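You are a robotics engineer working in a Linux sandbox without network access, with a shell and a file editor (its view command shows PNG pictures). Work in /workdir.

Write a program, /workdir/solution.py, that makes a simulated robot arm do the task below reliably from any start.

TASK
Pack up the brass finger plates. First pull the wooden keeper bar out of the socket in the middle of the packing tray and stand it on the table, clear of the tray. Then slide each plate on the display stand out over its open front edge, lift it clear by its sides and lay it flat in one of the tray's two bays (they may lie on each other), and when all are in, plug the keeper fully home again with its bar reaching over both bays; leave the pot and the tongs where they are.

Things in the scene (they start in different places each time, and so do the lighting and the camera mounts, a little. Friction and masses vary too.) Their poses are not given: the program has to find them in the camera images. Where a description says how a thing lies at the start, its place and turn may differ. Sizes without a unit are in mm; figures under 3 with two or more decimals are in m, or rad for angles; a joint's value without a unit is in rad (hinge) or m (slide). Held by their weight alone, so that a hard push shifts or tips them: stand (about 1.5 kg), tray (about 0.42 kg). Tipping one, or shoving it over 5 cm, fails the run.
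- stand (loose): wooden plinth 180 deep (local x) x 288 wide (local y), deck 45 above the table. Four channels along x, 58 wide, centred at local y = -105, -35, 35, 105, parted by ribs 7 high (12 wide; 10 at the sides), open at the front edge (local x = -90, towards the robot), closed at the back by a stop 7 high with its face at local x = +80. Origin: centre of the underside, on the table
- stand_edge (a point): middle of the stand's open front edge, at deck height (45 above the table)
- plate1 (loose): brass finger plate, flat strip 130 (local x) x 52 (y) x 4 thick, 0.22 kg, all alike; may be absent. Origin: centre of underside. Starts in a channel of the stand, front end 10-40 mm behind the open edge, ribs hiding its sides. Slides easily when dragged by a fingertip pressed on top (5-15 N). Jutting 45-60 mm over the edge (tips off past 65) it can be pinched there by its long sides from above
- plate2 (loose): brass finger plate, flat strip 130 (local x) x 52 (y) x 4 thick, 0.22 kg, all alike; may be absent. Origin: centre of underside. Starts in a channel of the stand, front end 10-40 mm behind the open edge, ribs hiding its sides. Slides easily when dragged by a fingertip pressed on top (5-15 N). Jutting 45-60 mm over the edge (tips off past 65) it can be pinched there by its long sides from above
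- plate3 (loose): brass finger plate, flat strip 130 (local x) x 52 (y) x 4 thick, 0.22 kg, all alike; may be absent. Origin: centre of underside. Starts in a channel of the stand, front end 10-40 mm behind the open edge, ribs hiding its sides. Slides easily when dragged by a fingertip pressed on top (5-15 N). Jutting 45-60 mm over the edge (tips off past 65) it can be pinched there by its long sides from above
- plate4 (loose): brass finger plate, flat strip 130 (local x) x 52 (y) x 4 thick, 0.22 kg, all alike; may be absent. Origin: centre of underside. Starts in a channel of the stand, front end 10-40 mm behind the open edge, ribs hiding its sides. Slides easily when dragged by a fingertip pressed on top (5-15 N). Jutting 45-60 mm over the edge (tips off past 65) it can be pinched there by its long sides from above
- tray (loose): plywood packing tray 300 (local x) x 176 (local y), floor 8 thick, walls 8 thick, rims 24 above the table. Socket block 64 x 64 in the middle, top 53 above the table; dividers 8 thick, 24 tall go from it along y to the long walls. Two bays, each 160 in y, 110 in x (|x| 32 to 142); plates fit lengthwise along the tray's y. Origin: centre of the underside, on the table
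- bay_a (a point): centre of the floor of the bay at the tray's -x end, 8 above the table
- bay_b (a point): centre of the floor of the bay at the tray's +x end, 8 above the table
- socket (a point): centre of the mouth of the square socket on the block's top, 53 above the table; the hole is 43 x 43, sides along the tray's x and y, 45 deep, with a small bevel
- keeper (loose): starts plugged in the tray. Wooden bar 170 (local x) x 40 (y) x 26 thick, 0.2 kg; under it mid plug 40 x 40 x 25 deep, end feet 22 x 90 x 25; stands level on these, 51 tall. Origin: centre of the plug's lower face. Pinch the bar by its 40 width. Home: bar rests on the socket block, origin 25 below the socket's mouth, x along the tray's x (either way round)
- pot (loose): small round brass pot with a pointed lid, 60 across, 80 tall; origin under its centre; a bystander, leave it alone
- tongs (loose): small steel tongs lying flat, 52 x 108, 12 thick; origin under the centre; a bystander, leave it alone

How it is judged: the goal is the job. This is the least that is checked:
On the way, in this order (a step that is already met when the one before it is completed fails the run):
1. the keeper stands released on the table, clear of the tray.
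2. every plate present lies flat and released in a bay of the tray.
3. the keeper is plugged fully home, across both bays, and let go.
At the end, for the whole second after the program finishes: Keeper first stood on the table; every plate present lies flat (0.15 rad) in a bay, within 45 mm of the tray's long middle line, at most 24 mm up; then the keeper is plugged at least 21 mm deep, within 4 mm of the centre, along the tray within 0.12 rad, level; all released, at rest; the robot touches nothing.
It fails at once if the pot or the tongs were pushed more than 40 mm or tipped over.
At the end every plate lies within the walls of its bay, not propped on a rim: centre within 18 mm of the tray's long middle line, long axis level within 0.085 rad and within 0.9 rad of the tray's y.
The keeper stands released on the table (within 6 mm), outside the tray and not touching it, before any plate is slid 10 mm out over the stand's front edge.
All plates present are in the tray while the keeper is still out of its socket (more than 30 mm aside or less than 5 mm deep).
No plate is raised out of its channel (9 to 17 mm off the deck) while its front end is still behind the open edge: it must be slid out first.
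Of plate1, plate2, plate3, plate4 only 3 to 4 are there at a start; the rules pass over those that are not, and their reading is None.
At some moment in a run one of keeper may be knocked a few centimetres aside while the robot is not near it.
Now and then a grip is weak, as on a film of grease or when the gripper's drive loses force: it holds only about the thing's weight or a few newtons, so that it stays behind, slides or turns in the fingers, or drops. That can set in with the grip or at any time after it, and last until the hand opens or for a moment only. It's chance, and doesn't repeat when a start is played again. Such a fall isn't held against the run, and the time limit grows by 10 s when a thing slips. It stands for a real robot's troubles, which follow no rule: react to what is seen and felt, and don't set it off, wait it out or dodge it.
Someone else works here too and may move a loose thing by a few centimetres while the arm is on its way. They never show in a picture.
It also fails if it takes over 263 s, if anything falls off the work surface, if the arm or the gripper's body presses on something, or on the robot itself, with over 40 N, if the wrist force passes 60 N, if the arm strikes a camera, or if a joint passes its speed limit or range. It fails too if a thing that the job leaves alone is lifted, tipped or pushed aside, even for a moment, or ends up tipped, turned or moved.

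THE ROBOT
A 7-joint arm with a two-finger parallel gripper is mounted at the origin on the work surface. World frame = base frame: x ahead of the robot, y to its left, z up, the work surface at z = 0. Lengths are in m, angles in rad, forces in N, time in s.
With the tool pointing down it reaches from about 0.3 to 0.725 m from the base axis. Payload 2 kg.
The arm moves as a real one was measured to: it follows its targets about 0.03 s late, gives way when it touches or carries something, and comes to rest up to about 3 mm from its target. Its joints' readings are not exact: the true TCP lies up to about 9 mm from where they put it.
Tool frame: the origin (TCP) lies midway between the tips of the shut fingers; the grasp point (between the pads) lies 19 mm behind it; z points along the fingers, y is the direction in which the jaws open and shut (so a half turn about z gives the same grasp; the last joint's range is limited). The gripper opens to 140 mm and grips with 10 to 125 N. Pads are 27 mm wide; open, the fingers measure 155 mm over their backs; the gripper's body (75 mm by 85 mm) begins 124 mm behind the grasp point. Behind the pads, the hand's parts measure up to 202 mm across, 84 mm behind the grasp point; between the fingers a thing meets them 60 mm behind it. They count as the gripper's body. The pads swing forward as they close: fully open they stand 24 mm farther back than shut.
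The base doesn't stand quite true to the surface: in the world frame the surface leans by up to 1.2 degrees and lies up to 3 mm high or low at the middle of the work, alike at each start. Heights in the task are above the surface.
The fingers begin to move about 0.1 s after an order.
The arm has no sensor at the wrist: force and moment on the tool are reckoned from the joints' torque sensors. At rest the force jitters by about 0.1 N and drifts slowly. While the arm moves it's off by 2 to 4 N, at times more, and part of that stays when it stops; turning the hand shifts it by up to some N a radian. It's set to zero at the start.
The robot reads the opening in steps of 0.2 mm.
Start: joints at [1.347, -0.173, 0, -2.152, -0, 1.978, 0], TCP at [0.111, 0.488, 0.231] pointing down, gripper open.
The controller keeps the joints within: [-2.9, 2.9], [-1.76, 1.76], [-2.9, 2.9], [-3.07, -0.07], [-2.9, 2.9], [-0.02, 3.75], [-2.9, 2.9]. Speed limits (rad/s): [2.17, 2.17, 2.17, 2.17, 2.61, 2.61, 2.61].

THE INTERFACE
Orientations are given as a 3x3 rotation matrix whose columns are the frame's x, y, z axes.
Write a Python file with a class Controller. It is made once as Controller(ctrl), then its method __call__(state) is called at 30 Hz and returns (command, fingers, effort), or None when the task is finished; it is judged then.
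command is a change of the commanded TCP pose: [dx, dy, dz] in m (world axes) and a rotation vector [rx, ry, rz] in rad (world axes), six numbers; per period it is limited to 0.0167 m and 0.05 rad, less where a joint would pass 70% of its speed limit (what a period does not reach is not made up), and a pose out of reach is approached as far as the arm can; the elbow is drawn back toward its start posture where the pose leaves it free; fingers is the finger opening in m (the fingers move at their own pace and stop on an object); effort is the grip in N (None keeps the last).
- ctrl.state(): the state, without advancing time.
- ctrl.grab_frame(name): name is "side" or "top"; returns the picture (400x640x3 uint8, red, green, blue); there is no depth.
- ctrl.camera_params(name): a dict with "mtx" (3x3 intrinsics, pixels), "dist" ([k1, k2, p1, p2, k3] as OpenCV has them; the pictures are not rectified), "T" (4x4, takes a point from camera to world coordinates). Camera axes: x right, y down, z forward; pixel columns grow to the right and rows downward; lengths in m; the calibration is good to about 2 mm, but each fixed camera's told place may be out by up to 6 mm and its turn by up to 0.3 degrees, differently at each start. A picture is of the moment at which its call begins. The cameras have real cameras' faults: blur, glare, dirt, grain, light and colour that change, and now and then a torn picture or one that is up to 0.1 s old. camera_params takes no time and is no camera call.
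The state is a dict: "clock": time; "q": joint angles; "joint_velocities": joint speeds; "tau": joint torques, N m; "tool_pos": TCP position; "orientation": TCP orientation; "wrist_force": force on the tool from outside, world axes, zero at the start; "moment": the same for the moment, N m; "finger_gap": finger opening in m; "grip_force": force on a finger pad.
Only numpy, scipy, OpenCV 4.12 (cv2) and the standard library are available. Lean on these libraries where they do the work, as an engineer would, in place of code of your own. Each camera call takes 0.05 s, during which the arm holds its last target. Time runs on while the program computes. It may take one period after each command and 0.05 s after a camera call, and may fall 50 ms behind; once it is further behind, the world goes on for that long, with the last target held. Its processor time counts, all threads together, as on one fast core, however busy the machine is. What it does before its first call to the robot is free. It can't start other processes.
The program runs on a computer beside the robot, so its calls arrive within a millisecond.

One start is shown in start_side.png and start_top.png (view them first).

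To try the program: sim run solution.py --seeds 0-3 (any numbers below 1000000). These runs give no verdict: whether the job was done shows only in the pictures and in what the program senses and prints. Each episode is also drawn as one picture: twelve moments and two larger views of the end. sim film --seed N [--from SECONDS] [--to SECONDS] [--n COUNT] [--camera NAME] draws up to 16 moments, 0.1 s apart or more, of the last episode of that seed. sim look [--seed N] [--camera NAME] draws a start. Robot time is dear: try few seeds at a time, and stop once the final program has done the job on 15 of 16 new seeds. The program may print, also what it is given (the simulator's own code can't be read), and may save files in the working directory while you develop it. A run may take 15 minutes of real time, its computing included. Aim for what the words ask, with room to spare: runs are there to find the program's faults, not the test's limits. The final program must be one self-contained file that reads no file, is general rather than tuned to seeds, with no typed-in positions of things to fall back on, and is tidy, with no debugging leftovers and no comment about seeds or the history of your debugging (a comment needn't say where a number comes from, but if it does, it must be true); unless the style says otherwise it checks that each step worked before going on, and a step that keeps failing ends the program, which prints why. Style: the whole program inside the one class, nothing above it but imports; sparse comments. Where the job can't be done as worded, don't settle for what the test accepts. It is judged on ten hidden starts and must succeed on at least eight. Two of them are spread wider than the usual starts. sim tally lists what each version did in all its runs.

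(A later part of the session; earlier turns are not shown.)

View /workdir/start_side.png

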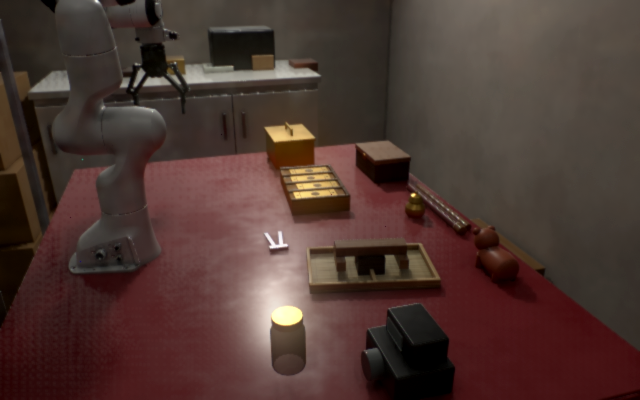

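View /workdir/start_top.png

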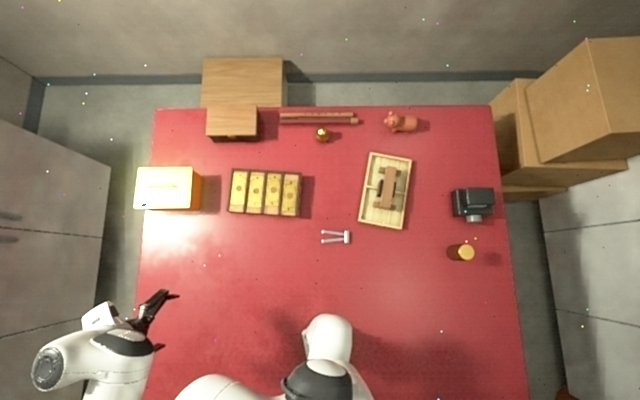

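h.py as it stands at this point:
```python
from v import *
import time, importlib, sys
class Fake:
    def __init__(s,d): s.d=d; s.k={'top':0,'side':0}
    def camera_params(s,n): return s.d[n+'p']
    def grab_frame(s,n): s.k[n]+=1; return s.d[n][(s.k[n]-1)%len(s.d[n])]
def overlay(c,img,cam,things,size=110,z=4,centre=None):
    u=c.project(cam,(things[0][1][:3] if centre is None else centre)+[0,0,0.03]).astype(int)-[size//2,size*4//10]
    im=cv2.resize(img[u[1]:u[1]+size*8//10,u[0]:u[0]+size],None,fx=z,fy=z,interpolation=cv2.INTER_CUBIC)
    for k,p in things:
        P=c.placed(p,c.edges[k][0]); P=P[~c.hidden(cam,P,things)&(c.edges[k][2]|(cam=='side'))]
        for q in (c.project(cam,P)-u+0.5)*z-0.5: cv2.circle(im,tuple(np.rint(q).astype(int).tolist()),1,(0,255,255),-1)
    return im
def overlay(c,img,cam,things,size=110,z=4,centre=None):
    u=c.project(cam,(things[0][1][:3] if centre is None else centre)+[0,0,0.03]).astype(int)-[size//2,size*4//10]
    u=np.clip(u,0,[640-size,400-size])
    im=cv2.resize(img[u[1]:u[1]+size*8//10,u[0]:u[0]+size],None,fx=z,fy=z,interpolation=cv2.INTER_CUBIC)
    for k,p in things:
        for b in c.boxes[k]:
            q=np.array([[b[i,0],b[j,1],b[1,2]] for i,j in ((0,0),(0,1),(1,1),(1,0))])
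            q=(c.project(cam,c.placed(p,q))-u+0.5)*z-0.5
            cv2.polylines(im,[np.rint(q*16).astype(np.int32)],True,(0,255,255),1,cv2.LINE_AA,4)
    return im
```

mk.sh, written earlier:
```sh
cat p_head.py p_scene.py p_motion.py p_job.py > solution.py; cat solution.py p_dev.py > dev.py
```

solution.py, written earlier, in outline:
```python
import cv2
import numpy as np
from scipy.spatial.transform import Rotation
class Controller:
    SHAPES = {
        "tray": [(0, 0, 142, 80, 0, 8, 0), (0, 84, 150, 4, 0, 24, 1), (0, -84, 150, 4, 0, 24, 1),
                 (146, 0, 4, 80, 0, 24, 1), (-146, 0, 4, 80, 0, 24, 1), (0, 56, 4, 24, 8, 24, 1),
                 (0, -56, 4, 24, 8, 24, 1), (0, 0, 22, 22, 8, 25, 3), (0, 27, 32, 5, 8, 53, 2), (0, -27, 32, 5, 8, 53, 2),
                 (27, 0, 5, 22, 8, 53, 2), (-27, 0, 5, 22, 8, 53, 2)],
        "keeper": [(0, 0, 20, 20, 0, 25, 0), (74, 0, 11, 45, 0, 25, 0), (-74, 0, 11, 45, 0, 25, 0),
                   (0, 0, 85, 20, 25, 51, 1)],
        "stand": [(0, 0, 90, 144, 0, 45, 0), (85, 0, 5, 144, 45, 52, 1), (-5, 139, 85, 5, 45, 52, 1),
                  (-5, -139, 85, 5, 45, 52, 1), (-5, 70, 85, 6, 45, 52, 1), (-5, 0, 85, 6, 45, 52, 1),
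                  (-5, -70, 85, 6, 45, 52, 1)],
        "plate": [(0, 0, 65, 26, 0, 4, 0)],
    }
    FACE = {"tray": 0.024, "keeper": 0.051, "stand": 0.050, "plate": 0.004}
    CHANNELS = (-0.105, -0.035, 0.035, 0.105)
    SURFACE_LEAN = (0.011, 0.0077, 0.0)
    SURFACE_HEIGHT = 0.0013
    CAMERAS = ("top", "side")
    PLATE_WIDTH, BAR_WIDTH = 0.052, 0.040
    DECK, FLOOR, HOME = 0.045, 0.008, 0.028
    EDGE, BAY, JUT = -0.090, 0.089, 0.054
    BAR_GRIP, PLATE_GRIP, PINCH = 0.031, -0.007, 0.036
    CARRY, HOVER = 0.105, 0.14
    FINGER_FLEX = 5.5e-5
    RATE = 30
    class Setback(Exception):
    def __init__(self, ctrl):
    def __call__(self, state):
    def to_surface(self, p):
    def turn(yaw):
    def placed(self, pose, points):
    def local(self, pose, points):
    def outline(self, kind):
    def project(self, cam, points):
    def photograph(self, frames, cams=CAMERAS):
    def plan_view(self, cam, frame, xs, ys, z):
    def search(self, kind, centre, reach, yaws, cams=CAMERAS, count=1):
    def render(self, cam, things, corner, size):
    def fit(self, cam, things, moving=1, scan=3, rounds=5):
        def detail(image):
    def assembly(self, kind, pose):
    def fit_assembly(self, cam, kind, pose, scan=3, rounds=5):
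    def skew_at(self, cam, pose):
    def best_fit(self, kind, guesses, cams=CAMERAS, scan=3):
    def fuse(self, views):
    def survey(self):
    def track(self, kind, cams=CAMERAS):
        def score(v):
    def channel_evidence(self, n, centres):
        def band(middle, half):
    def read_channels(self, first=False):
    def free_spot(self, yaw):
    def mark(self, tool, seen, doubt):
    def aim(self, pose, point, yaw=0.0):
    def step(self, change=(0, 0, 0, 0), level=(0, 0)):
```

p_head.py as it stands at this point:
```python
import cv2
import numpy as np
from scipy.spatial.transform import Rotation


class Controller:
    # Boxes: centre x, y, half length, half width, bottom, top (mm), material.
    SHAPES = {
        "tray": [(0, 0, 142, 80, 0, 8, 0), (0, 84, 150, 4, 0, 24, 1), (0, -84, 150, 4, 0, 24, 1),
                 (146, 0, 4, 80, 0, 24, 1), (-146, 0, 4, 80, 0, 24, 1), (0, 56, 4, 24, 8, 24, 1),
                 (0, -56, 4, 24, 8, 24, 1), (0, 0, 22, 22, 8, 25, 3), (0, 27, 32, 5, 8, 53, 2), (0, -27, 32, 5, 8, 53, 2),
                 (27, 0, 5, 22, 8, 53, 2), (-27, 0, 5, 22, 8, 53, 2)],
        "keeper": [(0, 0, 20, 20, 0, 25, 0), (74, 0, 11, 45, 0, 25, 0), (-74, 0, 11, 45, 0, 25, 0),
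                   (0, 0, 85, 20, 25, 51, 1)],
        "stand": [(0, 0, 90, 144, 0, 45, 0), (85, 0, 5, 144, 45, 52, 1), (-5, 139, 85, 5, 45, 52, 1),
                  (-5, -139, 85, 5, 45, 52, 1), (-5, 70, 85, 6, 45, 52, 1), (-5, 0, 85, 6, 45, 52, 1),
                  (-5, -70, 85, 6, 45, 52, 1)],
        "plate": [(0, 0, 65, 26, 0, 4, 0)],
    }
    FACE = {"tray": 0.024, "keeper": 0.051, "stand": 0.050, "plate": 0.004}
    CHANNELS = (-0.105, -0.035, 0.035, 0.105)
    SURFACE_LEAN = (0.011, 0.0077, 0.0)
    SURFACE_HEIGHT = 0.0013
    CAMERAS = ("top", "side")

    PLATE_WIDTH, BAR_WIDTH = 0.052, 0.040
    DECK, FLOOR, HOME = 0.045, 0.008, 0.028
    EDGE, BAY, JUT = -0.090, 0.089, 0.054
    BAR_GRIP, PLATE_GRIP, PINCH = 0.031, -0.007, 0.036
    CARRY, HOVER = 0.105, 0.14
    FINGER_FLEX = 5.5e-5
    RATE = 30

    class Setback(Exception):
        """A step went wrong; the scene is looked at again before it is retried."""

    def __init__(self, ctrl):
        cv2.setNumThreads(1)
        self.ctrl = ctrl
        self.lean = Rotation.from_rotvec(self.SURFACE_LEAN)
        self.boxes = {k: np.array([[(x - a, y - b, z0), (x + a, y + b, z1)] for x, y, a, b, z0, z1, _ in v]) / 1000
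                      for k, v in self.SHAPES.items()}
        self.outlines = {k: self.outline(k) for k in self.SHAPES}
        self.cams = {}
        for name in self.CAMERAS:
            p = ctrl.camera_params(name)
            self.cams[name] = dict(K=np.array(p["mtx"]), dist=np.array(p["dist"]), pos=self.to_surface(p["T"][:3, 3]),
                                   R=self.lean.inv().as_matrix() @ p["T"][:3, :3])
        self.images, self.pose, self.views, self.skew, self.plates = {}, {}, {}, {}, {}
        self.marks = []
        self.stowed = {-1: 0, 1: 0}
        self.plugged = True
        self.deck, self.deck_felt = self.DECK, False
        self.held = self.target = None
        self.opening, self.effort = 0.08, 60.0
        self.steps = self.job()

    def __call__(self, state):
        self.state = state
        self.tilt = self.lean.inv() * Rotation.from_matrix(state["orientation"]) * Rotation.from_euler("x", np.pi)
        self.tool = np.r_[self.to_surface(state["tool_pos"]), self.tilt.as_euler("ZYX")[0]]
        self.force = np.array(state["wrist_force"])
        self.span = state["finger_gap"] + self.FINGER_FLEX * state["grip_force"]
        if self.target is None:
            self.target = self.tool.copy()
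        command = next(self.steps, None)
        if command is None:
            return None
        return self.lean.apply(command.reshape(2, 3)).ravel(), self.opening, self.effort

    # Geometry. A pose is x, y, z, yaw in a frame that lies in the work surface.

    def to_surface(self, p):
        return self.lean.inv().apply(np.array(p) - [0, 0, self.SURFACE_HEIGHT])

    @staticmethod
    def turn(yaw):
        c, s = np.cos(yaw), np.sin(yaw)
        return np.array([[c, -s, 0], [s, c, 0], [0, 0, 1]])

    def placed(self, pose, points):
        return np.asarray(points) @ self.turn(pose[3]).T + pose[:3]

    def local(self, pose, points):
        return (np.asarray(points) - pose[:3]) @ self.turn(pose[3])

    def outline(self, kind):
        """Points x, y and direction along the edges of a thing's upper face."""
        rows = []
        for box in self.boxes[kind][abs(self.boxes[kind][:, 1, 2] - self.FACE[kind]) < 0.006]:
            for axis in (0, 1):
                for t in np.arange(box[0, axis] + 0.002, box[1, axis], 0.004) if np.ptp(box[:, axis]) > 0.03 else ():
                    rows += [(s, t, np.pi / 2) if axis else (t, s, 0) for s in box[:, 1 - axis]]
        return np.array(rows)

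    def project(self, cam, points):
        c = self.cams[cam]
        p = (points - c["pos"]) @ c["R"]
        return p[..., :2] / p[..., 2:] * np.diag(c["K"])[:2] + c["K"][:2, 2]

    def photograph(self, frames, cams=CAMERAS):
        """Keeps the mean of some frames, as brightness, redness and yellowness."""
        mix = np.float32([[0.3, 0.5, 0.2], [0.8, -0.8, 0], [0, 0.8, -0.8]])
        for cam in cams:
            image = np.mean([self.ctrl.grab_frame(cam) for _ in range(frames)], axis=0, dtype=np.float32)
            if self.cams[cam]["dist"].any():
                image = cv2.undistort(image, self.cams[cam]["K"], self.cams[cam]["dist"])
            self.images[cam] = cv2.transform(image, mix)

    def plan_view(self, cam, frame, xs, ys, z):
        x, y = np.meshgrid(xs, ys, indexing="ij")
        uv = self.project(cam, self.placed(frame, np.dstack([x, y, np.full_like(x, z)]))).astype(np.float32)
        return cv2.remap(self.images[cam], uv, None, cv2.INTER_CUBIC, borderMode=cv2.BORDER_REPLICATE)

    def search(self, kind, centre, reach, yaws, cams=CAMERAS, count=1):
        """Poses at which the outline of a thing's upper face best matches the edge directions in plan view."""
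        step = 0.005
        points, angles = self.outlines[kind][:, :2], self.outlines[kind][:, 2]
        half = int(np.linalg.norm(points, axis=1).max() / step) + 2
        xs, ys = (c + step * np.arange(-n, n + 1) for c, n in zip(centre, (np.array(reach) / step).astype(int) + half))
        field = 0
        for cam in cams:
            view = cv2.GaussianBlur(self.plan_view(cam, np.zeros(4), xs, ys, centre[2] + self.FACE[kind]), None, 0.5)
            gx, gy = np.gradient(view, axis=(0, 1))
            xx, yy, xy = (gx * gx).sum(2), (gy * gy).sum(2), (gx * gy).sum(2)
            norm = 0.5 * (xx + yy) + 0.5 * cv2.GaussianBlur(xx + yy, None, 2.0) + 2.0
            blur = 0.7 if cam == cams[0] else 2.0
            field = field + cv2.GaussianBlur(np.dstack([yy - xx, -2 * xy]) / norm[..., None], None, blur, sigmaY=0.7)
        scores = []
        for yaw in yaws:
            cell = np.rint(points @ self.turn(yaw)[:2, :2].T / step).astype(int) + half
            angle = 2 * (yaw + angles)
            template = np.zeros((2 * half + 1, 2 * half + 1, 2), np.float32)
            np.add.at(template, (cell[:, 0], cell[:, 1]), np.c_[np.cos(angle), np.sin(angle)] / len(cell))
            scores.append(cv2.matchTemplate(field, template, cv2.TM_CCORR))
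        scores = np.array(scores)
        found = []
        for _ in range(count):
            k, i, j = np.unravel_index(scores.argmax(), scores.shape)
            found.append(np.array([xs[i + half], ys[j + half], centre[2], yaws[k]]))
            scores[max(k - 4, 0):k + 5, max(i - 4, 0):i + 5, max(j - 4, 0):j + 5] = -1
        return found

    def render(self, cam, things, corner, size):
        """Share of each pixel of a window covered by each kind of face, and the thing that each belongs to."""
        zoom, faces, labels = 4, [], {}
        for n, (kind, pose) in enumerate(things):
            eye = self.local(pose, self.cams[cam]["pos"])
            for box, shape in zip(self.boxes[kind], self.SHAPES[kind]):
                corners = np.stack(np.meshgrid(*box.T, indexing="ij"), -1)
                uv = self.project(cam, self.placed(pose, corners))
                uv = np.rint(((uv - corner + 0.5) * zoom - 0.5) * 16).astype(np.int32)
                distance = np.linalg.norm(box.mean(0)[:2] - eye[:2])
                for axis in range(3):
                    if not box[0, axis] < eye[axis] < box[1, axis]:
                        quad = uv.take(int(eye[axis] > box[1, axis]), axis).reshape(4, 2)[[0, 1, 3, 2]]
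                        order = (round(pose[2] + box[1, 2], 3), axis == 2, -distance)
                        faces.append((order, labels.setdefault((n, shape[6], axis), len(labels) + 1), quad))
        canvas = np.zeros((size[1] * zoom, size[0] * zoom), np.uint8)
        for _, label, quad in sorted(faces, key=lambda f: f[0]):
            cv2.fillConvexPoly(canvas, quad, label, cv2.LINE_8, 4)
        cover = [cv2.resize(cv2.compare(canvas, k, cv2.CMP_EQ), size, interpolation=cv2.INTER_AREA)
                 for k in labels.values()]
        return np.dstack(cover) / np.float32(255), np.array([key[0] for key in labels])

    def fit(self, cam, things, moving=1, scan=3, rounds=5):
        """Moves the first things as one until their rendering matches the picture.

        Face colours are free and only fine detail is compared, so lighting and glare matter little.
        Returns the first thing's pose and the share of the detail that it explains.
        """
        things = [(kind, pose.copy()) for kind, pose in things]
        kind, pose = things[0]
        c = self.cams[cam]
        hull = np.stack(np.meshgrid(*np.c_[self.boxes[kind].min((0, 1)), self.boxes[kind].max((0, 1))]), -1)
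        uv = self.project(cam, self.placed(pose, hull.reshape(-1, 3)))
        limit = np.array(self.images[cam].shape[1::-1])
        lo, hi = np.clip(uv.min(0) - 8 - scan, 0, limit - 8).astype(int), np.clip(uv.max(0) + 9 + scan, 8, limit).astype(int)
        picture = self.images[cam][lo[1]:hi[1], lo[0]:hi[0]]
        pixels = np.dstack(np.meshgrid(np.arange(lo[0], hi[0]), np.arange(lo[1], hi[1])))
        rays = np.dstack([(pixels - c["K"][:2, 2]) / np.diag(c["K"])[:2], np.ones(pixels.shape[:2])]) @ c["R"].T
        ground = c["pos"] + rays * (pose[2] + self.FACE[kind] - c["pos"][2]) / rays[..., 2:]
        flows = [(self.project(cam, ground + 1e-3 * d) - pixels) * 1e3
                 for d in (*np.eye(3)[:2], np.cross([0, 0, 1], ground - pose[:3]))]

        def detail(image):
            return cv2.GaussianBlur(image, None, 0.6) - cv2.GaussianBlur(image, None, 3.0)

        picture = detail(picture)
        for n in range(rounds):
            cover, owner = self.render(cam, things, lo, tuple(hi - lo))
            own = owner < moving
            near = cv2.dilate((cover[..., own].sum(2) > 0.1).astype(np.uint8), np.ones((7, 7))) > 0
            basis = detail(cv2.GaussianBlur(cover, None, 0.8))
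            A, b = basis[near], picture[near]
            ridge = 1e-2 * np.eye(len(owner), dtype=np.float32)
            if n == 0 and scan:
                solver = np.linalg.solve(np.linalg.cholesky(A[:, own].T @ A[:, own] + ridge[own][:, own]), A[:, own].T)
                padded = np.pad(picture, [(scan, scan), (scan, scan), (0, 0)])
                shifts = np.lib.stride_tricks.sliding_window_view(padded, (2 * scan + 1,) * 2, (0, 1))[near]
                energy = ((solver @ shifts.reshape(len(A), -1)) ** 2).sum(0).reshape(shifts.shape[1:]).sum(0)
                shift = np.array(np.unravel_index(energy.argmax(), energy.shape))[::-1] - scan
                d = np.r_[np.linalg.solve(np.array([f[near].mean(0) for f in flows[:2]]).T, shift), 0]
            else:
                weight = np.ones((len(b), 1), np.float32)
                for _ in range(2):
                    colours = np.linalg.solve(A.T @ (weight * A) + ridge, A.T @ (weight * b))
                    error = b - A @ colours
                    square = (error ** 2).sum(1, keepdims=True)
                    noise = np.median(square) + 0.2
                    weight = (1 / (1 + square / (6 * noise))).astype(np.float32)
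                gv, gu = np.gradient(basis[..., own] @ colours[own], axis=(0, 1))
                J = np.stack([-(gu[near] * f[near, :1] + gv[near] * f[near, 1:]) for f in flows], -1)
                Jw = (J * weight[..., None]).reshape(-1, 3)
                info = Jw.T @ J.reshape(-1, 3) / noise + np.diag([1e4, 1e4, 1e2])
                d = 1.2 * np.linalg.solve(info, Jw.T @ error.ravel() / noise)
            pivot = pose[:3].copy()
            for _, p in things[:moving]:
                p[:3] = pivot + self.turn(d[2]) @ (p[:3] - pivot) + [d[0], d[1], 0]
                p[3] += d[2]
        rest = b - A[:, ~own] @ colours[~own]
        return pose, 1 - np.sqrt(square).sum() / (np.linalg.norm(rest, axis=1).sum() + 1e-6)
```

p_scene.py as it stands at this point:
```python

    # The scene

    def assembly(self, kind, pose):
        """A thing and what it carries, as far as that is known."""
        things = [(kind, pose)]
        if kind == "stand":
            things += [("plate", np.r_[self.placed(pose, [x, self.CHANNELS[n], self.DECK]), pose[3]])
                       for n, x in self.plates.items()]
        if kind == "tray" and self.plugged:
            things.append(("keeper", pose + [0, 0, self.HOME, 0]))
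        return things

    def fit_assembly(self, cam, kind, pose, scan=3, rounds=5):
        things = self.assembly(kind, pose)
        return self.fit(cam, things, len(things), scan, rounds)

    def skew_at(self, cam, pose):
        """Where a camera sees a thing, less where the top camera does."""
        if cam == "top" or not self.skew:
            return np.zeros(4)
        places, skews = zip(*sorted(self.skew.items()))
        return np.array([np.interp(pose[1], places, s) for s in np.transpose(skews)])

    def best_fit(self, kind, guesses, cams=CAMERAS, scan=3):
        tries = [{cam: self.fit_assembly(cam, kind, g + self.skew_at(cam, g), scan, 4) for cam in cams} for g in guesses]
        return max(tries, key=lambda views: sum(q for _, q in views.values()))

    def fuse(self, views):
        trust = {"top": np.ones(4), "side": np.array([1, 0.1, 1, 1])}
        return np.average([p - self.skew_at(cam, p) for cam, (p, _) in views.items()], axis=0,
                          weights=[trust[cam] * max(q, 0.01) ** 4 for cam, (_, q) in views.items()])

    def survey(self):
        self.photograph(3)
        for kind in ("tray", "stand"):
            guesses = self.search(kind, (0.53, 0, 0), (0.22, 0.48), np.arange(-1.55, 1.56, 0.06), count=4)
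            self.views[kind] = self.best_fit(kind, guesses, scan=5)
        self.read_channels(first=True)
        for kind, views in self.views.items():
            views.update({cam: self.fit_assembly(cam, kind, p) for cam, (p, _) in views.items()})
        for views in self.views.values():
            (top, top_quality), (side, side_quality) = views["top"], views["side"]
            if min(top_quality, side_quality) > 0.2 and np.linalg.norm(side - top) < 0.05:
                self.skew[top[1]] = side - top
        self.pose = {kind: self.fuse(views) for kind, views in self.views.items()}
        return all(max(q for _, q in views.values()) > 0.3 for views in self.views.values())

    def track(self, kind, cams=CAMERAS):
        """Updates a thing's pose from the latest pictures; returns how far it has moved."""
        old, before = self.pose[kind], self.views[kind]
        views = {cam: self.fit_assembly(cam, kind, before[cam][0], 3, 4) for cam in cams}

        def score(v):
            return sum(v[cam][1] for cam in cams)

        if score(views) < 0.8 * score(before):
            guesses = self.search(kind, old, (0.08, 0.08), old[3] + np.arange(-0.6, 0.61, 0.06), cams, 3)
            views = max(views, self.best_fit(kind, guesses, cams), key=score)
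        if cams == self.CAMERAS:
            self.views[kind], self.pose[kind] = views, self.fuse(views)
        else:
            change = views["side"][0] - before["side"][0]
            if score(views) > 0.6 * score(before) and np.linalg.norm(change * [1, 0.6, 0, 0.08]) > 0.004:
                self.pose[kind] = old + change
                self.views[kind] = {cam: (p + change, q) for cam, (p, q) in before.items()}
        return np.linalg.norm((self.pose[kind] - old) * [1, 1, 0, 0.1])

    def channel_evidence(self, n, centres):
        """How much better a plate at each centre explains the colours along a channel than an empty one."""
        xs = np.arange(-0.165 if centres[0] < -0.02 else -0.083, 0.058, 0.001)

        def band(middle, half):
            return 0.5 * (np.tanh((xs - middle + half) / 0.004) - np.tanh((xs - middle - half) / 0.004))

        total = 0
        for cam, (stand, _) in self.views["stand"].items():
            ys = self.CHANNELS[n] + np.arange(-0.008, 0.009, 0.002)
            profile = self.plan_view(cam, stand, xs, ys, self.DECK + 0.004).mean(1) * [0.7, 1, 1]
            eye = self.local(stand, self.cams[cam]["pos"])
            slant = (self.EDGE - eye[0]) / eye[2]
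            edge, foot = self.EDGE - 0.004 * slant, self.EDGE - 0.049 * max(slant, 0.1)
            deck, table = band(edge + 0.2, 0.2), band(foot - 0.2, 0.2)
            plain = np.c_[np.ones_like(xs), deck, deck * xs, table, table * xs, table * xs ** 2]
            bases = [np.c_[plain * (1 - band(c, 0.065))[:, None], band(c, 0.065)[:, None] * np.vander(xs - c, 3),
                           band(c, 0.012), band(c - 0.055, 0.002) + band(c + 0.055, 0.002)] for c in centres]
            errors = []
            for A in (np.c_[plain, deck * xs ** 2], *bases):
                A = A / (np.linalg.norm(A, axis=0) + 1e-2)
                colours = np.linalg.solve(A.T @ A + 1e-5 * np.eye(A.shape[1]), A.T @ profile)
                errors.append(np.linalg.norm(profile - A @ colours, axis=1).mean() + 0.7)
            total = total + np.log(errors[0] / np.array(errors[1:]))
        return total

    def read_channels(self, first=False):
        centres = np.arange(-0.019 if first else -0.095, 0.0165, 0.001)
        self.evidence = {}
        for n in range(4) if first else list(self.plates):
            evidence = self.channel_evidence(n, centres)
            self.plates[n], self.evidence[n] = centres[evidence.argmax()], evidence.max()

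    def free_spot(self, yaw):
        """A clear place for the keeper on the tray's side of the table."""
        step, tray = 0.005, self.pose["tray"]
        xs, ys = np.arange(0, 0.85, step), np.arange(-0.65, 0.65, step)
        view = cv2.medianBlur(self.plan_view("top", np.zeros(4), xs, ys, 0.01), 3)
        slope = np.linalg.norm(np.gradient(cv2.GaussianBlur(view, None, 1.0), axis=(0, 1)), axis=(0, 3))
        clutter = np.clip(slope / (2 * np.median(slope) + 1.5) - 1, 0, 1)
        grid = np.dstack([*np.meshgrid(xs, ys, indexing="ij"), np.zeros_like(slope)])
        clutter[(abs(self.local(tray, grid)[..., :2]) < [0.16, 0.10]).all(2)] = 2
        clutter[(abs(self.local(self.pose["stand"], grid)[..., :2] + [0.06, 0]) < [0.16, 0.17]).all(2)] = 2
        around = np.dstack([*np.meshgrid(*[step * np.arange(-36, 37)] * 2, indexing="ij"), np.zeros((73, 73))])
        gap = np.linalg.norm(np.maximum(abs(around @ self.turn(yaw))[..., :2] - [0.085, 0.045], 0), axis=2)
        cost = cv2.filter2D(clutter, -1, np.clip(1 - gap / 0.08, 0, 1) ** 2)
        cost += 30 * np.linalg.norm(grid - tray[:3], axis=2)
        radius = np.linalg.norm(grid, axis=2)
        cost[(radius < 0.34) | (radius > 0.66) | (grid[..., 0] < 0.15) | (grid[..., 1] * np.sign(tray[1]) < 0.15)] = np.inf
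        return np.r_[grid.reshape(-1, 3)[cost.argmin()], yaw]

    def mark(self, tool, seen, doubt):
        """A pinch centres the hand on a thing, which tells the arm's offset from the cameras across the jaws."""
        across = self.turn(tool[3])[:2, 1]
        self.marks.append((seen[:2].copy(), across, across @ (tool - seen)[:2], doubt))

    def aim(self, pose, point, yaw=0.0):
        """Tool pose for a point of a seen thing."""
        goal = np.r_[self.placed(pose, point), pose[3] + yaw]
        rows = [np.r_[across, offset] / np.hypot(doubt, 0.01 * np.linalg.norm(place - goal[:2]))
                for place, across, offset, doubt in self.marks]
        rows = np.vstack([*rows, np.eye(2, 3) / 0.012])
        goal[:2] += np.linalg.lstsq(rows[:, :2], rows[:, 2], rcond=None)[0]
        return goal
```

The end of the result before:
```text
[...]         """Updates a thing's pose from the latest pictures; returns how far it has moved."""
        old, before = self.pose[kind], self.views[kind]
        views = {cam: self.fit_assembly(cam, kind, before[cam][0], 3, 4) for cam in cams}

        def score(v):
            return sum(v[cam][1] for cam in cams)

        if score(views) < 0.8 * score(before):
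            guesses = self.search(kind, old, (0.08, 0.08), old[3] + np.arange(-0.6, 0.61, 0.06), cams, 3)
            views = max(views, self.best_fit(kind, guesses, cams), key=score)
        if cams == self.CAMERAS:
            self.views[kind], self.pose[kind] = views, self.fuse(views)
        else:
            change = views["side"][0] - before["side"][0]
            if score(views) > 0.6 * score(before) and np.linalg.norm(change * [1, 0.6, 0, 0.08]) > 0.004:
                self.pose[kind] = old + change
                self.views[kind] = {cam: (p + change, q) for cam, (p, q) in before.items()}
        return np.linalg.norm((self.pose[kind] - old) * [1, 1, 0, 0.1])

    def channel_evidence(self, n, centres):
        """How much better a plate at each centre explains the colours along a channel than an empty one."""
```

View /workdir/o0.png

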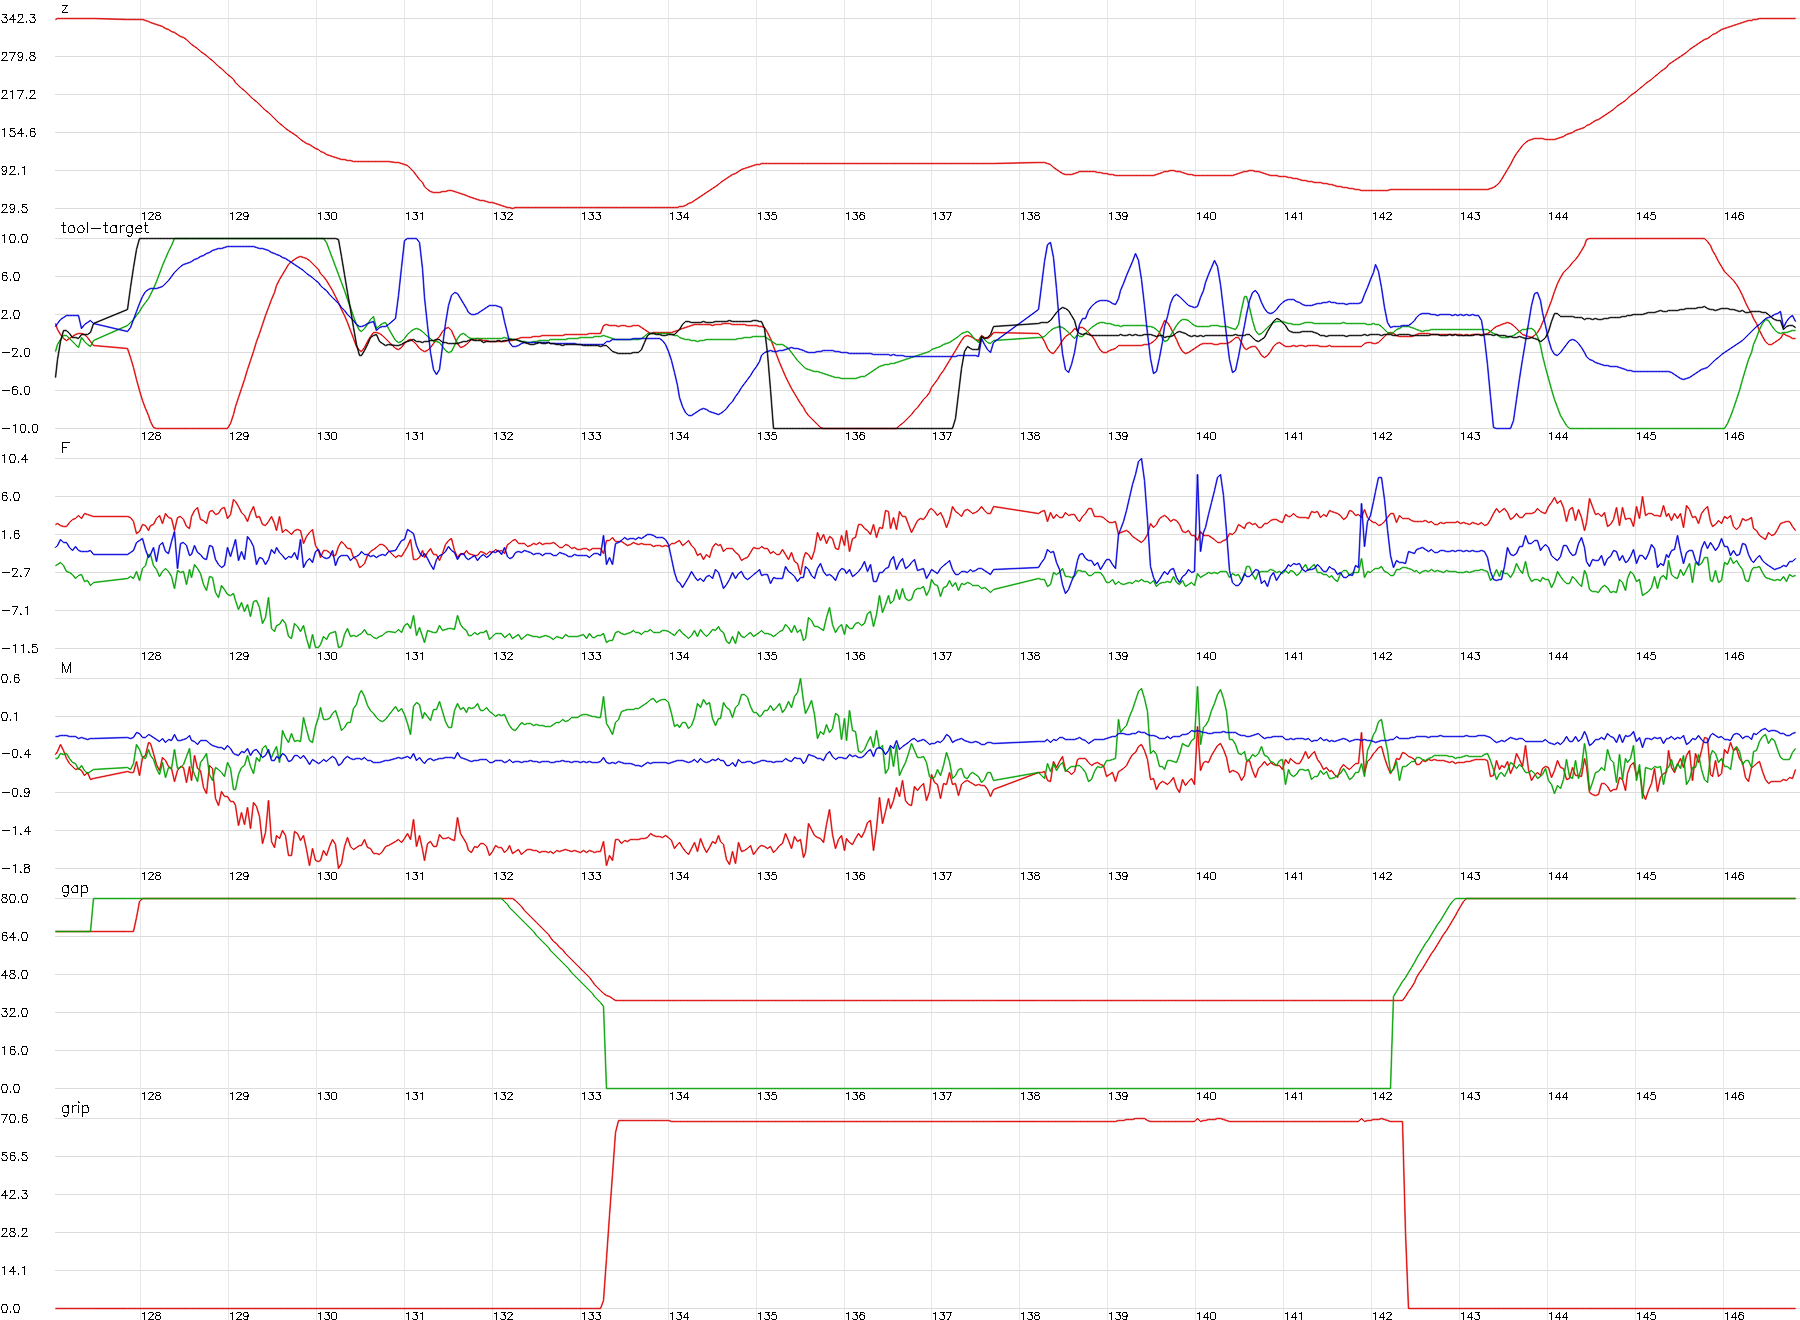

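```bash
cd /workdir; python3 - <<'E'
s=open('p_head.py').read()
s=s.replace("from scipy.spatial","from scipy.optimize import linprog\nfrom scipy.spatial")
s=s.replace("class Controller:\n",'class Controller:\n    """Packs the finger plates: looks, does the next step, and looks again to check it."""\n\n')
a=s.index('    FACE = {'); b=s.index("    class Setback")
s=s[:a]+'''    FACE = {"tray": 0.024, "keeper": 0.051, "stand": 0.050, "plate": 0.004}
    WIDTH = {"keeper": 0.040, "plate": 0.052}
    GRIP_HEIGHT = {"keeper": 0.031, "plate": -0.007}
    CARRY_HEIGHT = {"keeper": 0.105, "plate": 0.070}
    CHANNELS = (-0.105, -0.035, 0.035, 0.105)
    DECK, EDGE, FLOOR, HOME, BAY = 0.045, -0.090, 0.008, 0.028, 0.089
    JUT, LEAST_JUT = 0.055, 0.046
    # The work surface as the arm felt it: rotation vector and height at the base. Contacts are still made by touch.
    SURFACE_LEAN, SURFACE_HEIGHT = (0.011, 0.0077, 0.0), 0.0013
    FINGER_FLEX = 5.5e-5
    CAMERAS = ("top", "side")
    RATE = 30
    TRIES = 5

'''+s[b:]
a=s.index('        self.images, self.pose'); b=s.index("        self.steps =")
s=s[:a]+'''        self.images, self.pose, self.views, self.skew = {}, {}, {}, {}
        self.backdrop = None
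        self.marks = []
        self.plates, self.evidence = {}, {}  # by channel: the plate's centre along it, and how clearly it shows
        self.felt = set()  # channels in which a plate has been touched
        self.laid = []  # poses of the packed plates in the tray's frame
        self.plugged, self.stood = True, False
        self.astray = None  # kind and expected pose of a thing that has been handled and not yet seen at rest
        self.stray = None  # kind, pose and slope of a thing that lies where it should not
        self.deck, self.tries = self.DECK, 0
        self.held = self.target = None
        self.grip_offset = np.zeros(3)
        self.opening, self.effort = 0.10, 70.0
        self.steady_force = np.zeros(3)
'''+s[b:]
s=s.replace('''        self.span = state''','''        self.steady_force += 0.1 * (self.force - self.steady_force)
        self.span = state''')
s=s.replace("self.tool = np.r_[self.to_surface(state[\"tool_pos\"]), self.tilt.as_euler(\"ZYX\")[0]]","self.tool = np.r_[self.to_surface(state[\"tool_pos\"]), self.tilt.as_euler(\"ZYX\")[0]]")
s=s.replace('''    def outline(self''','''    def compose(self, frame, pose):
        return np.r_[self.placed(frame, pose[:3]), frame[3] + pose[3]]

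    def relative(self, frame, pose):
        return np.r_[self.local(frame, pose[:3]), self.wrap(pose[3] - frame[3])]

    @staticmethod
    def wrap(angle):
        """The smallest angle that is the same but for half turns."""
        return (angle + np.pi / 2) % np.pi - np.pi / 2

    @staticmethod
    def grid(xs, ys, z=0.0):
        return np.stack(np.meshgrid(xs, ys, [z], indexing="ij"), -1)[:, :, 0]

    def height_of(self, things, points):
        """Height of the highest of some things over each point."""
        height = np.zeros(points.shape[:-1])
        for kind, pose in things:
            p = self.local(pose, points)[..., None, :2]
            boxes = self.boxes[kind]
            inside = ((p >= boxes[:, 0, :2]) & (p <= boxes[:, 1, :2])).all(-1)
            height = np.maximum(height, (inside * (boxes[:, 1, 2] + pose[2])).max(-1))
        return height

    def come_to_rest(self, kind, pose, things):
        """Height, and slopes along its x and y, at which a thing would lie on the others."""
        points = np.vstack([self.grid(*np.linspace(lo[:2] + 0.002, hi[:2] - 0.002, (25, 25)[0]).T, lo[2]).reshape(-1, 3)
                            for lo, hi in self.boxes[kind]])
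        floor = self.height_of(things, self.placed(pose, points)) - points[:, 2]
        plane = linprog([1, 0, 0], -np.c_[np.ones(len(points)), points[:, :2]], -floor, bounds=(None, None)).x
        return plane[0], plane[1:]

    # Vision

    def outline(self''').replace("(25, 25)[0]","25")
s=s.replace('''    def plan_view(self, cam, frame, xs, ys, z):
        x, y = np.meshgrid(xs, ys, indexing="ij")
        uv = self.project(cam, self.placed(frame, np.dstack([x, y, np.full_like(x, z)]))).astype(np.float32)
        return cv2.remap(self.images[cam], uv, None, cv2.INTER_CUBIC, borderMode=cv2.BORDER_REPLICATE)
''','''    def plan_view(self, cam, points, image=None):
        uv = self.project(cam, points).astype(np.float32)
        image = self.images[cam] if image is None else image
        return cv2.remap(image, uv, None, cv2.INTER_CUBIC, borderMode=cv2.BORDER_REPLICATE)

    @staticmethod
    def edge_field(view, slack=0.7):
        """Direction of the edges as a doubled angle, nearly independent of their contrast."""
        gx, gy = np.gradient(cv2.GaussianBlur(view, None, 0.5), axis=(0, 1))
        xx, yy, xy = (gx * gx).sum(2), (gy * gy).sum(2), (gx * gy).sum(2)
        norm = 0.5 * (xx + yy) + 0.5 * cv2.GaussianBlur(xx + yy, None, 2.0) + 2.0
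        return cv2.GaussianBlur(np.dstack([yy - xx, -2 * xy]) / norm[..., None], None, slack, sigmaY=0.7)
''')
a=s.index("        field = 0\n"); b=s.index("        scores = []")
s=s[:a]+'''        plane = self.grid(xs, ys, centre[2] + self.FACE[kind])
        field = sum(self.edge_field(self.plan_view(cam, plane), 0.7 if cam == cams[0] else 2.0) for cam in cams)
        if backdrop is not None:
            field -= 0.8 * self.edge_field(self.plan_view(cams[0], plane, backdrop))
'''+s[b:]
s=s.replace("cams=CAMERAS, count=1):","cams=CAMERAS, count=1, backdrop=None):")
s=s.replace("moving=1, scan=3, rounds=5):","moving=1, scan=3, rounds=5, image=None):").replace("picture = self.images[cam][lo[1]:hi[1], lo[0]:hi[0]]","picture = (self.images[cam] if image is None else image)[lo[1]:hi[1], lo[0]:hi[0]]")
s=s.replace("""        def detail(image):
            return cv2.GaussianBlur(image, None, 0.6) - cv2.GaussianBlur(image, None, 3.0)""","""        def detail(patch):
            return cv2.GaussianBlur(patch, None, 0.6) - cv2.GaussianBlur(patch, None, 3.0)""")
s=s.replace("            basis = detail(","            if not near.any():\n                return pose, 0.0\n            basis = detail(")
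s=s.replace("""        for n, (kind, pose) in enumerate(things):
            eye""","""        for n, (kind, pose) in enumerate(things):
            if np.linalg.norm((pose - things[0][1])[:2]) > 0.25:
                continue
            eye""")
open('p_head.py','w').write(s)

s=open('p_scene.py').read()
s=s.replace('''        if kind == "tray" and self.plugged:
            things.append(("keeper", pose + [0, 0, self.HOME, 0]))
        return things
''','''        if kind == "tray":
            things += [("plate", self.compose(pose, p)) for p in self.laid]
            things += [("keeper", pose + [0, 0, self.HOME, 0])] * self.plugged
        return things

    def scene(self):
        return [thing for kind, pose in self.pose.items() for thing in self.assembly(kind, pose)]
''')
s=s.replace("        self.read_channels(first=True)\n","""        for n in range(len(self.CHANNELS)):
            self.plates[n], self.evidence[n] = self.read_channel(n, -0.019)
        self.backdrop = self.images["top"]
""")
s=s.replace("returns how far it has moved","true if it has moved").replace("return np.linalg.norm((self.pose[kind] - old) * [1, 1, 0, 0.1])","return not np.array_equal(self.pose[kind], old)")
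s=s.replace("def channel_evidence(self, n, centres):","def channel_evidence(self, n, centres, cams=CAMERAS):")
s=s.replace('''        for cam, (stand, _) in self.views["stand"].items():
''','''        for cam in cams:
            stand = self.views["stand"][cam][0]
''').replace("profile = self.plan_view(cam, stand, xs, ys, self.DECK + 0.004).mean(1) * [0.7, 1, 1]","profile = self.plan_view(cam, self.placed(stand, self.grid(xs, ys, self.DECK + 0.004))).mean(1) * [0.7, 1, 1]")
a=s.index("    def read_channels"); b=s.index("    def mark")
s=s[:a]+'''    def read_channel(self, n, foremost=-0.095):
        centres = np.arange(foremost, 0.0165, 0.001)
        evidence = self.channel_evidence(n, centres)
        return centres[evidence.argmax()], evidence.max()

    def jut(self, n):
        return self.EDGE + 0.065 - self.plates[n]

    def free_spot(self, yaw):
        """A clear place, as large as the keeper, on the tray's side of the table."""
        step, tray = 0.005, self.pose["tray"]
        table = self.grid(np.arange(0, 0.85, step), np.arange(-0.65, 0.65, step), 0.01)
        clutter = 0
        for cam, share in (("top", 1.0), ("side", 0.25)):
            view = cv2.GaussianBlur(cv2.medianBlur(self.plan_view(cam, table), 3), None, 1.0)
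            slope = np.linalg.norm(np.gradient(view, axis=(0, 1)), axis=(0, 3))
            clutter = clutter + share * np.clip(slope / (2 * np.median(slope) + 1.5) - 1, 0, 1)
        clutter[(abs(self.local(tray, table)[..., :2]) < [0.16, 0.10]).all(2)] = 4
        clutter[(abs(self.local(self.pose["stand"], table)[..., :2] + [0.06, 0]) < [0.16, 0.17]).all(2)] = 4
        around = self.grid(*[step * np.arange(-36, 37)] * 2) @ self.turn(yaw)
        gap = np.linalg.norm(np.maximum(abs(around[..., :2]) - [0.085, 0.045], 0), axis=2)
        cost = cv2.filter2D(clutter, -1, np.clip(1 - gap / 0.08, 0, 1) ** 2)
        cost += 60 * np.linalg.norm(table - tray[:3], axis=2)
        x, y, radius = table[..., 0], table[..., 1] * np.sign(tray[1]), np.linalg.norm(table, axis=2)
        cost[(radius < 0.34) | (radius > 0.66) | (x < 0.15) | (y < 0.15)] = np.inf
        return np.r_[table.reshape(-1, 3)[cost.argmin(), :2], 0, yaw]

    def find_new(self, kind, expected, reach):
        """The thing that has newly appeared in the top view near a place: pose, slopes, and how clearly it shows."""
        things = self.scene()
        supports = [t for t in things if t[0] != "keeper"]
        eye = self.cams["top"]["pos"]

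        def rest(pose):
            for _ in range(2):
                z, slope = self.come_to_rest(kind, pose, supports)
                face = pose[:3] + [0, 0, self.FACE[kind]]
                pose = pose + [*((eye - face) * (z - pose[2]) / (eye[2] - face[2])), 0]
            return pose, slope

        centre = np.r_[expected[:2], 0.015]
        guesses = self.search(kind, centre, (reach, reach), np.arange(-1.55, 1.56, 0.08), ("top",), 4, self.backdrop)
        found = []
        for guess in (expected, *guesses):
            pose, quality = self.fit("top", [(kind, rest(guess)[0]), *things], 1, 2)
            if not any(k == kind and np.linalg.norm(self.relative(p, pose) * [1, 1, 0, 0.08]) < 0.005 for k, p in things):
                found.append((quality - self.fit("top", [(kind, pose), *things], 1, 0, 1, self.backdrop)[1], pose))
        gain, pose = max(found, key=lambda f: f[0], default=(0, expected))
        return *rest(pose), gain

    def keeper_is_home(self):
        tray = self.views["tray"]["side"][0]
        home = tray + [0, 0, self.HOME, 0]
        seen, quality = self.fit("side", [("keeper", home), *self.assembly("tray", tray)])
        return quality > 0.25 and np.linalg.norm((seen - home) * [1, 0.6, 0, 0.05]) < 0.006

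    def account(self):
        """Finds the thing last handled and books it as packed, standing, back in its place, or stray."""
        kind, expected, placed = self.astray
        self.stray = None
        if kind == "keeper" and self.keeper_is_home():
            self.plugged, self.astray = True, None
            return
        for reach in (0.08, 0.3):
            pose, slope, gain = self.find_new(kind, expected, reach)
            if gain > 0.2 or placed:
                break
        if gain < 0.15:
            if not placed and np.linalg.norm(self.astray[1][:2] - expected[:2]) > 1:
                raise self.Setback(f"the {kind} is nowhere to be seen")
            pose = expected.copy()
            pose[2], slope = self.come_to_rest(kind, pose, self.scene())
        flat = np.linalg.norm(slope) < 0.05
        corners = self.placed(pose, self.grid(*self.boxes[kind][0, :, :2].T).reshape(-1, 3))
        in_tray, on_stand = abs(self.local(self.pose["tray"], corners)), self.relative(self.pose["stand"], pose)
        n = int(np.argmin(abs(np.array(self.CHANNELS) - on_stand[1])))
        if kind == "keeper" and (placed or self.stood) and flat and pose[2] < 0.002:
            self.stood = True
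            self.views[kind] = self.best_fit(kind, [pose])
            self.pose[kind] = self.fuse(self.views[kind])
        elif (kind == "plate" and flat and pose[2] < 0.022 and (in_tray[:, 0] > 0.031).all()
              and (in_tray[:, :2] < [0.143, 0.078]).all()):
            self.laid.append(self.relative(self.pose["tray"], pose))
        elif (kind == "plate" and n not in self.plates and abs(on_stand[1] - self.CHANNELS[n]) < 0.007
              and abs(on_stand[3]) < 0.1 and -0.09 < on_stand[0] < 0.02):
            self.plates[n] = self.read_channel(n)[0]
            self.felt.add(n)
        else:
            self.stray = kind, pose, slope
            return
        self.astray = None

'''+s[b:]
open('p_scene.py','w').write(s)
E
sh mk.sh
cat > e6.py <<'E'
from h import *; from solution import Controller
np.set_printoptions(precision=3,suppress=True,linewidth=200)
def setup(s):
    c=Controller(Fake(s)); c.photograph(1); vars(c).update({k:v for k,v in pickle.loads(pickle.dumps(s['mem'])).items() if k!='stowed'}); return c
for fn in sorted(glob.glob('d/r*.pkl')):
    L,I=pickle.load(open(fn,'rb')); S=[s for s in I if 'top' in s]; laid=[]; print(fn)
    for a,b in zip(S,S[1:]):
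        c=setup(b); back=Controller(Fake(a)); back.photograph(1); c.backdrop=back.images['top']; c.laid=laid
        pl=c.plugged; c.plugged=False
        for k in ('tray','stand'): c.track(k)
        tray=c.views['tray']['side'][0]; home=tray+[0,0,c.HOME,0]; seen,q=c.fit('side',[('keeper',home),*c.assembly('tray',tray)])
        print(' t %.0f home'%b['t'],c.keeper_is_home(),(seen-home)*1e3,'%.2f'%q,end=' ')
        if a is S[0]:
            e=c.pose.pop('keeper'); t=time.process_time(); print('keeper',c.find_new('keeper',e,0.08),c.find_new('keeper',c.pose['tray'],0.3)[2],time.process_time()-t); continue
        new=[k for k in (-1,1) if b['mem']['stowed'][k]>a['mem']['stowed'][k]]
        e=c.compose(c.pose['tray'],np.array([(new or [-1])[0]*0.089,0,0.008,np.pi/2]))
        t=time.process_time(); p,sl,g=c.find_new('plate',e,0.08); t=time.process_time()-t
        p2,_,g2=c.find_new('plate',e,0.3)
        print(new,c.relative(c.pose['tray'],p),sl,'%.2f'%g,'wide %.2f'%g2,p2,'%.1fs'%t)
        if new: laid.append(c.relative(c.pose['tray'],p if g>0.15 else e))
E
export OMP_NUM_THREADS=1 OPENBLAS_NUM_THREADS=1; python3 e6.py
```

```text
d/r17992284776.pkl
 t 20 home False [-6.634  2.427  0.    -3.792] 0.55 keeper (array([ 0.286, -0.209,  0.   , -1.795]), array([0., 0.]), np.float32(0.57281667)) 0.57288307 1.5230291679999999
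 t 30 home False [-6.633  2.452  0.    -3.55 ] 0.55 [] [-0.081 -0.003  0.008 -1.57 ] [0. 0.] 0.01 wide 0.01 [ 0.485 -0.462  0.     0.239] 0.8s
 t 39 home False [-6.637  2.456  0.    -3.622] 0.55 [] [-0.081 -0.002  0.008  1.57 ] [0. 0.] 0.01 wide 0.04 [ 0.789 -0.364  0.     1.569] 0.6s
d/r17992286338.pkl
 t 20 home False [ 9.401 15.833  0.    18.685] 0.14 keeper (array([0.229, 0.305, 0.   , 1.531]), array([0., 0.]), np.float32(0.60947156)) 0.1554361 1.5643949809999995
 t 31 home False [ 9.484 15.937  0.    19.709] 0.13 [] [-0.025 -0.068  0.024  0.056] [-0. -0.] 0.04 wide 0.04 [ 0.46   0.22   0.024 -0.066] 0.6s
 t 47 home False [11.502 16.467  0.     9.905] 0.13 [-1] [-0.088  0.016  0.016  1.458] [ 0.127 -0.   ] -0.16 wide 0.46 [ 0.199  0.259  0.    -1.643] 0.6s
 t 58 home False [11.015 16.651  0.    24.884] 0.14 [] [-0.052 -0.067  0.024 -0.016] [-0. -0.] -0.01 wide 0.03 [ 0.178  0.271  0.    -1.535] 0.6s
 t 74 home False [11.062 17.729  0.    36.104] 0.09 [1] [ 0.077 -0.006  0.008  1.529] [0. 0.] -0.17 wide -0.17 [0.628 0.273 0.008 1.479] 0.5s
 t 84 home False [11.197 17.51   0.    34.961] 0.09 [] [-0.088 -0.066  0.024 -0.011] [-0. -0.] 0.00 wide 0.03 [0.178 0.251 0.    1.523] 0.6s
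 t 102 home False [12.387 17.962  0.    42.874] 0.09 [-1] [-0.144 -0.005  0.024 -1.223] [0. 0.] -0.00 wide -0.00 [ 0.408  0.285  0.024 -1.271] 0.7s
 t 108 home False [12.145 17.825  0.    42.148] 0.09 [] [-0.018 -0.066  0.024  0.035] [-0. -0.] -0.01 wide 0.02 [ 0.179  0.266  0.    -1.596] 0.7s
 t 126 home True [-0.208 -2.347  0.     2.234] 0.54 [] [-0.012  0.007  0.053  0.008] [-0. -0.] 0.36 wide 0.36 [ 0.54   0.291  0.053 -0.037] 0.7s
d/r17992286706.pkl
 t 21 home True [-3.778  5.01   0.     0.948] 0.28 keeper (array([ 0.296, -0.293,  0.   , -1.388]), array([0., 0.]), np.float32(0.54239064)) 0.53765136 1.5420781310000002
 t 32 home True [-3.79   4.965  0.     1.144] 0.28 [] [-0.079  0.001  0.008 -1.551] [0. 0.] 0.05 wide 0.05 [ 0.494 -0.253  0.008  1.777] 0.6s
 t 48 home False [-3.49   5.183  0.     2.513] 0.25 [-1] [-0.091  0.019  0.016 -1.541] [-0.127  0.   ] -0.02 wide 0.06 [ 0.306 -0.378  0.     1.664] 0.7s
 t 58 home False [-3.442  5.19   0.     2.201] 0.25 [] [-0.078  0.059  0.018  0.011] [-0.     0.261] 0.01 wide 0.01 [ 0.45  0.04  0.   -0.4 ] 0.7s
 t 74 home False [-3.066  5.726  0.     5.023] 0.24 [1] [ 0.085 -0.046  0.018  1.555] [ 0.16 -0.  ] -0.00 wide -0.00 [ 0.665 -0.269  0.018 -1.401] 0.6s
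 t 85 home True [-3.224  5.749  0.     4.967] 0.25 [] [-0.093 -0.033  0.019  1.542] [ 0.109 -0.   ] 0.04 wide 0.02 [ 0.485 -0.251  0.012  1.786] 0.8s
 t 101 home False [-3.369  5.602  0.     3.292] 0.24 [-1] [-0.132 -0.003  0.021 -1.519] [-0.016 -0.327] 0.02 wide 0.03 [ 0.697 -0.22   0.019 -1.368] 0.7s
 t 111 home False [-3.375  5.764  0.     3.983] 0.24 [] [0.003 0.058 0.024 0.02 ] [0. 0.] -0.00 wide 0.00 [ 0.506 -0.562  0.    -0.054] 0.8s
 t 127 home False [-3.499  5.722  0.     6.143] 0.24 [1] [ 0.125 -0.003  0.019 -1.561] [-0.     0.286] 0.02 wide 0.00 [ 0.658 -0.217  0.012 -1.351] 0.7s
 t 147 home True [-2.049 -1.989  0.     2.69 ] 0.54 [] [-0.013 -0.003  0.053 -0.047] [-0. -0.] 0.31 wide 0.47 [ 0.584 -0.238  0.053  0.2  ] 0.8s
d/r17992286824.pkl
 t 21 home False [ 0.998 15.313  0.    14.203] 0.15 keeper (array([ 0.274,  0.241,  0.   , -1.467]), array([0., 0.]), np.float32(0.45471382)) 0.45453024 1.3663732570000064
 t 31 home False [ 0.656 15.152  0.    15.969] 0.14 [] [-0.026 -0.018  0.053  1.513] [0. 0.] 0.03 wide 0.02 [0.487 0.245 0.008 1.674] 0.6s
 t 48 home False [ 5.424 17.528  0.    19.708] 0.13 [-1] [-0.091  0.024  0.016 -1.536] [-0.133 -0.   ] -0.10 wide 0.03 [ 0.213  0.24   0.    -1.411] 0.6s
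 t 58 home False [ 1.398 16.431  0.    14.135] 0.13 [] [-0.092 -0.03   0.019 -1.56 ] [ 0.104 -0.   ] 0.01 wide 0.04 [0.659 0.206 0.024 0.047] 0.6s
 t 76 home False [-3.978 16.123  0.    29.062] 0.12 [1] [ 0.13  -0.006  0.019 -1.543] [-0.     0.444] 0.08 wide 0.08 [ 0.697  0.268  0.019 -1.445] 0.5s
 t 86 home False [-3.866 16.109  0.    30.502] 0.12 [] [-0.092 -0.031  0.019 -1.561] [ 0.104 -0.   ] 0.03 wide 0.02 [0.478 0.244 0.012 1.702] 0.7s
 t 103 home False [-5.878 16.658  0.    26.88 ] 0.13 [-1] [-0.045 -0.055  0.037 -0.219] [0.143 0.651] -0.04 wide -0.00 [0.481 0.164 0.024 0.127] 0.6s
 t 113 home False [-5.774 16.612  0.    26.387] 0.14 [] [-0.025 -0.017  0.053  1.499] [0. 0.] 0.09 wide 0.00 [0.572 0.431 0.    0.042] 0.7s
 t 129 home False [ 6.381 17.688  0.    17.052] 0.10 [1] [ 0.083  0.026  0.018 -1.548] [-0.099 -0.   ] 0.10 wide 0.10 [ 0.648  0.296  0.018 -1.448] 0.7s
 t 147 home True [-2.506 -4.594  0.     6.476] 0.40 [] [-0.021  0.021  0.053 -0.017] [-0.  0.] 0.13 wide 0.17 [0.594 0.271 0.053 0.078] 0.8s
```

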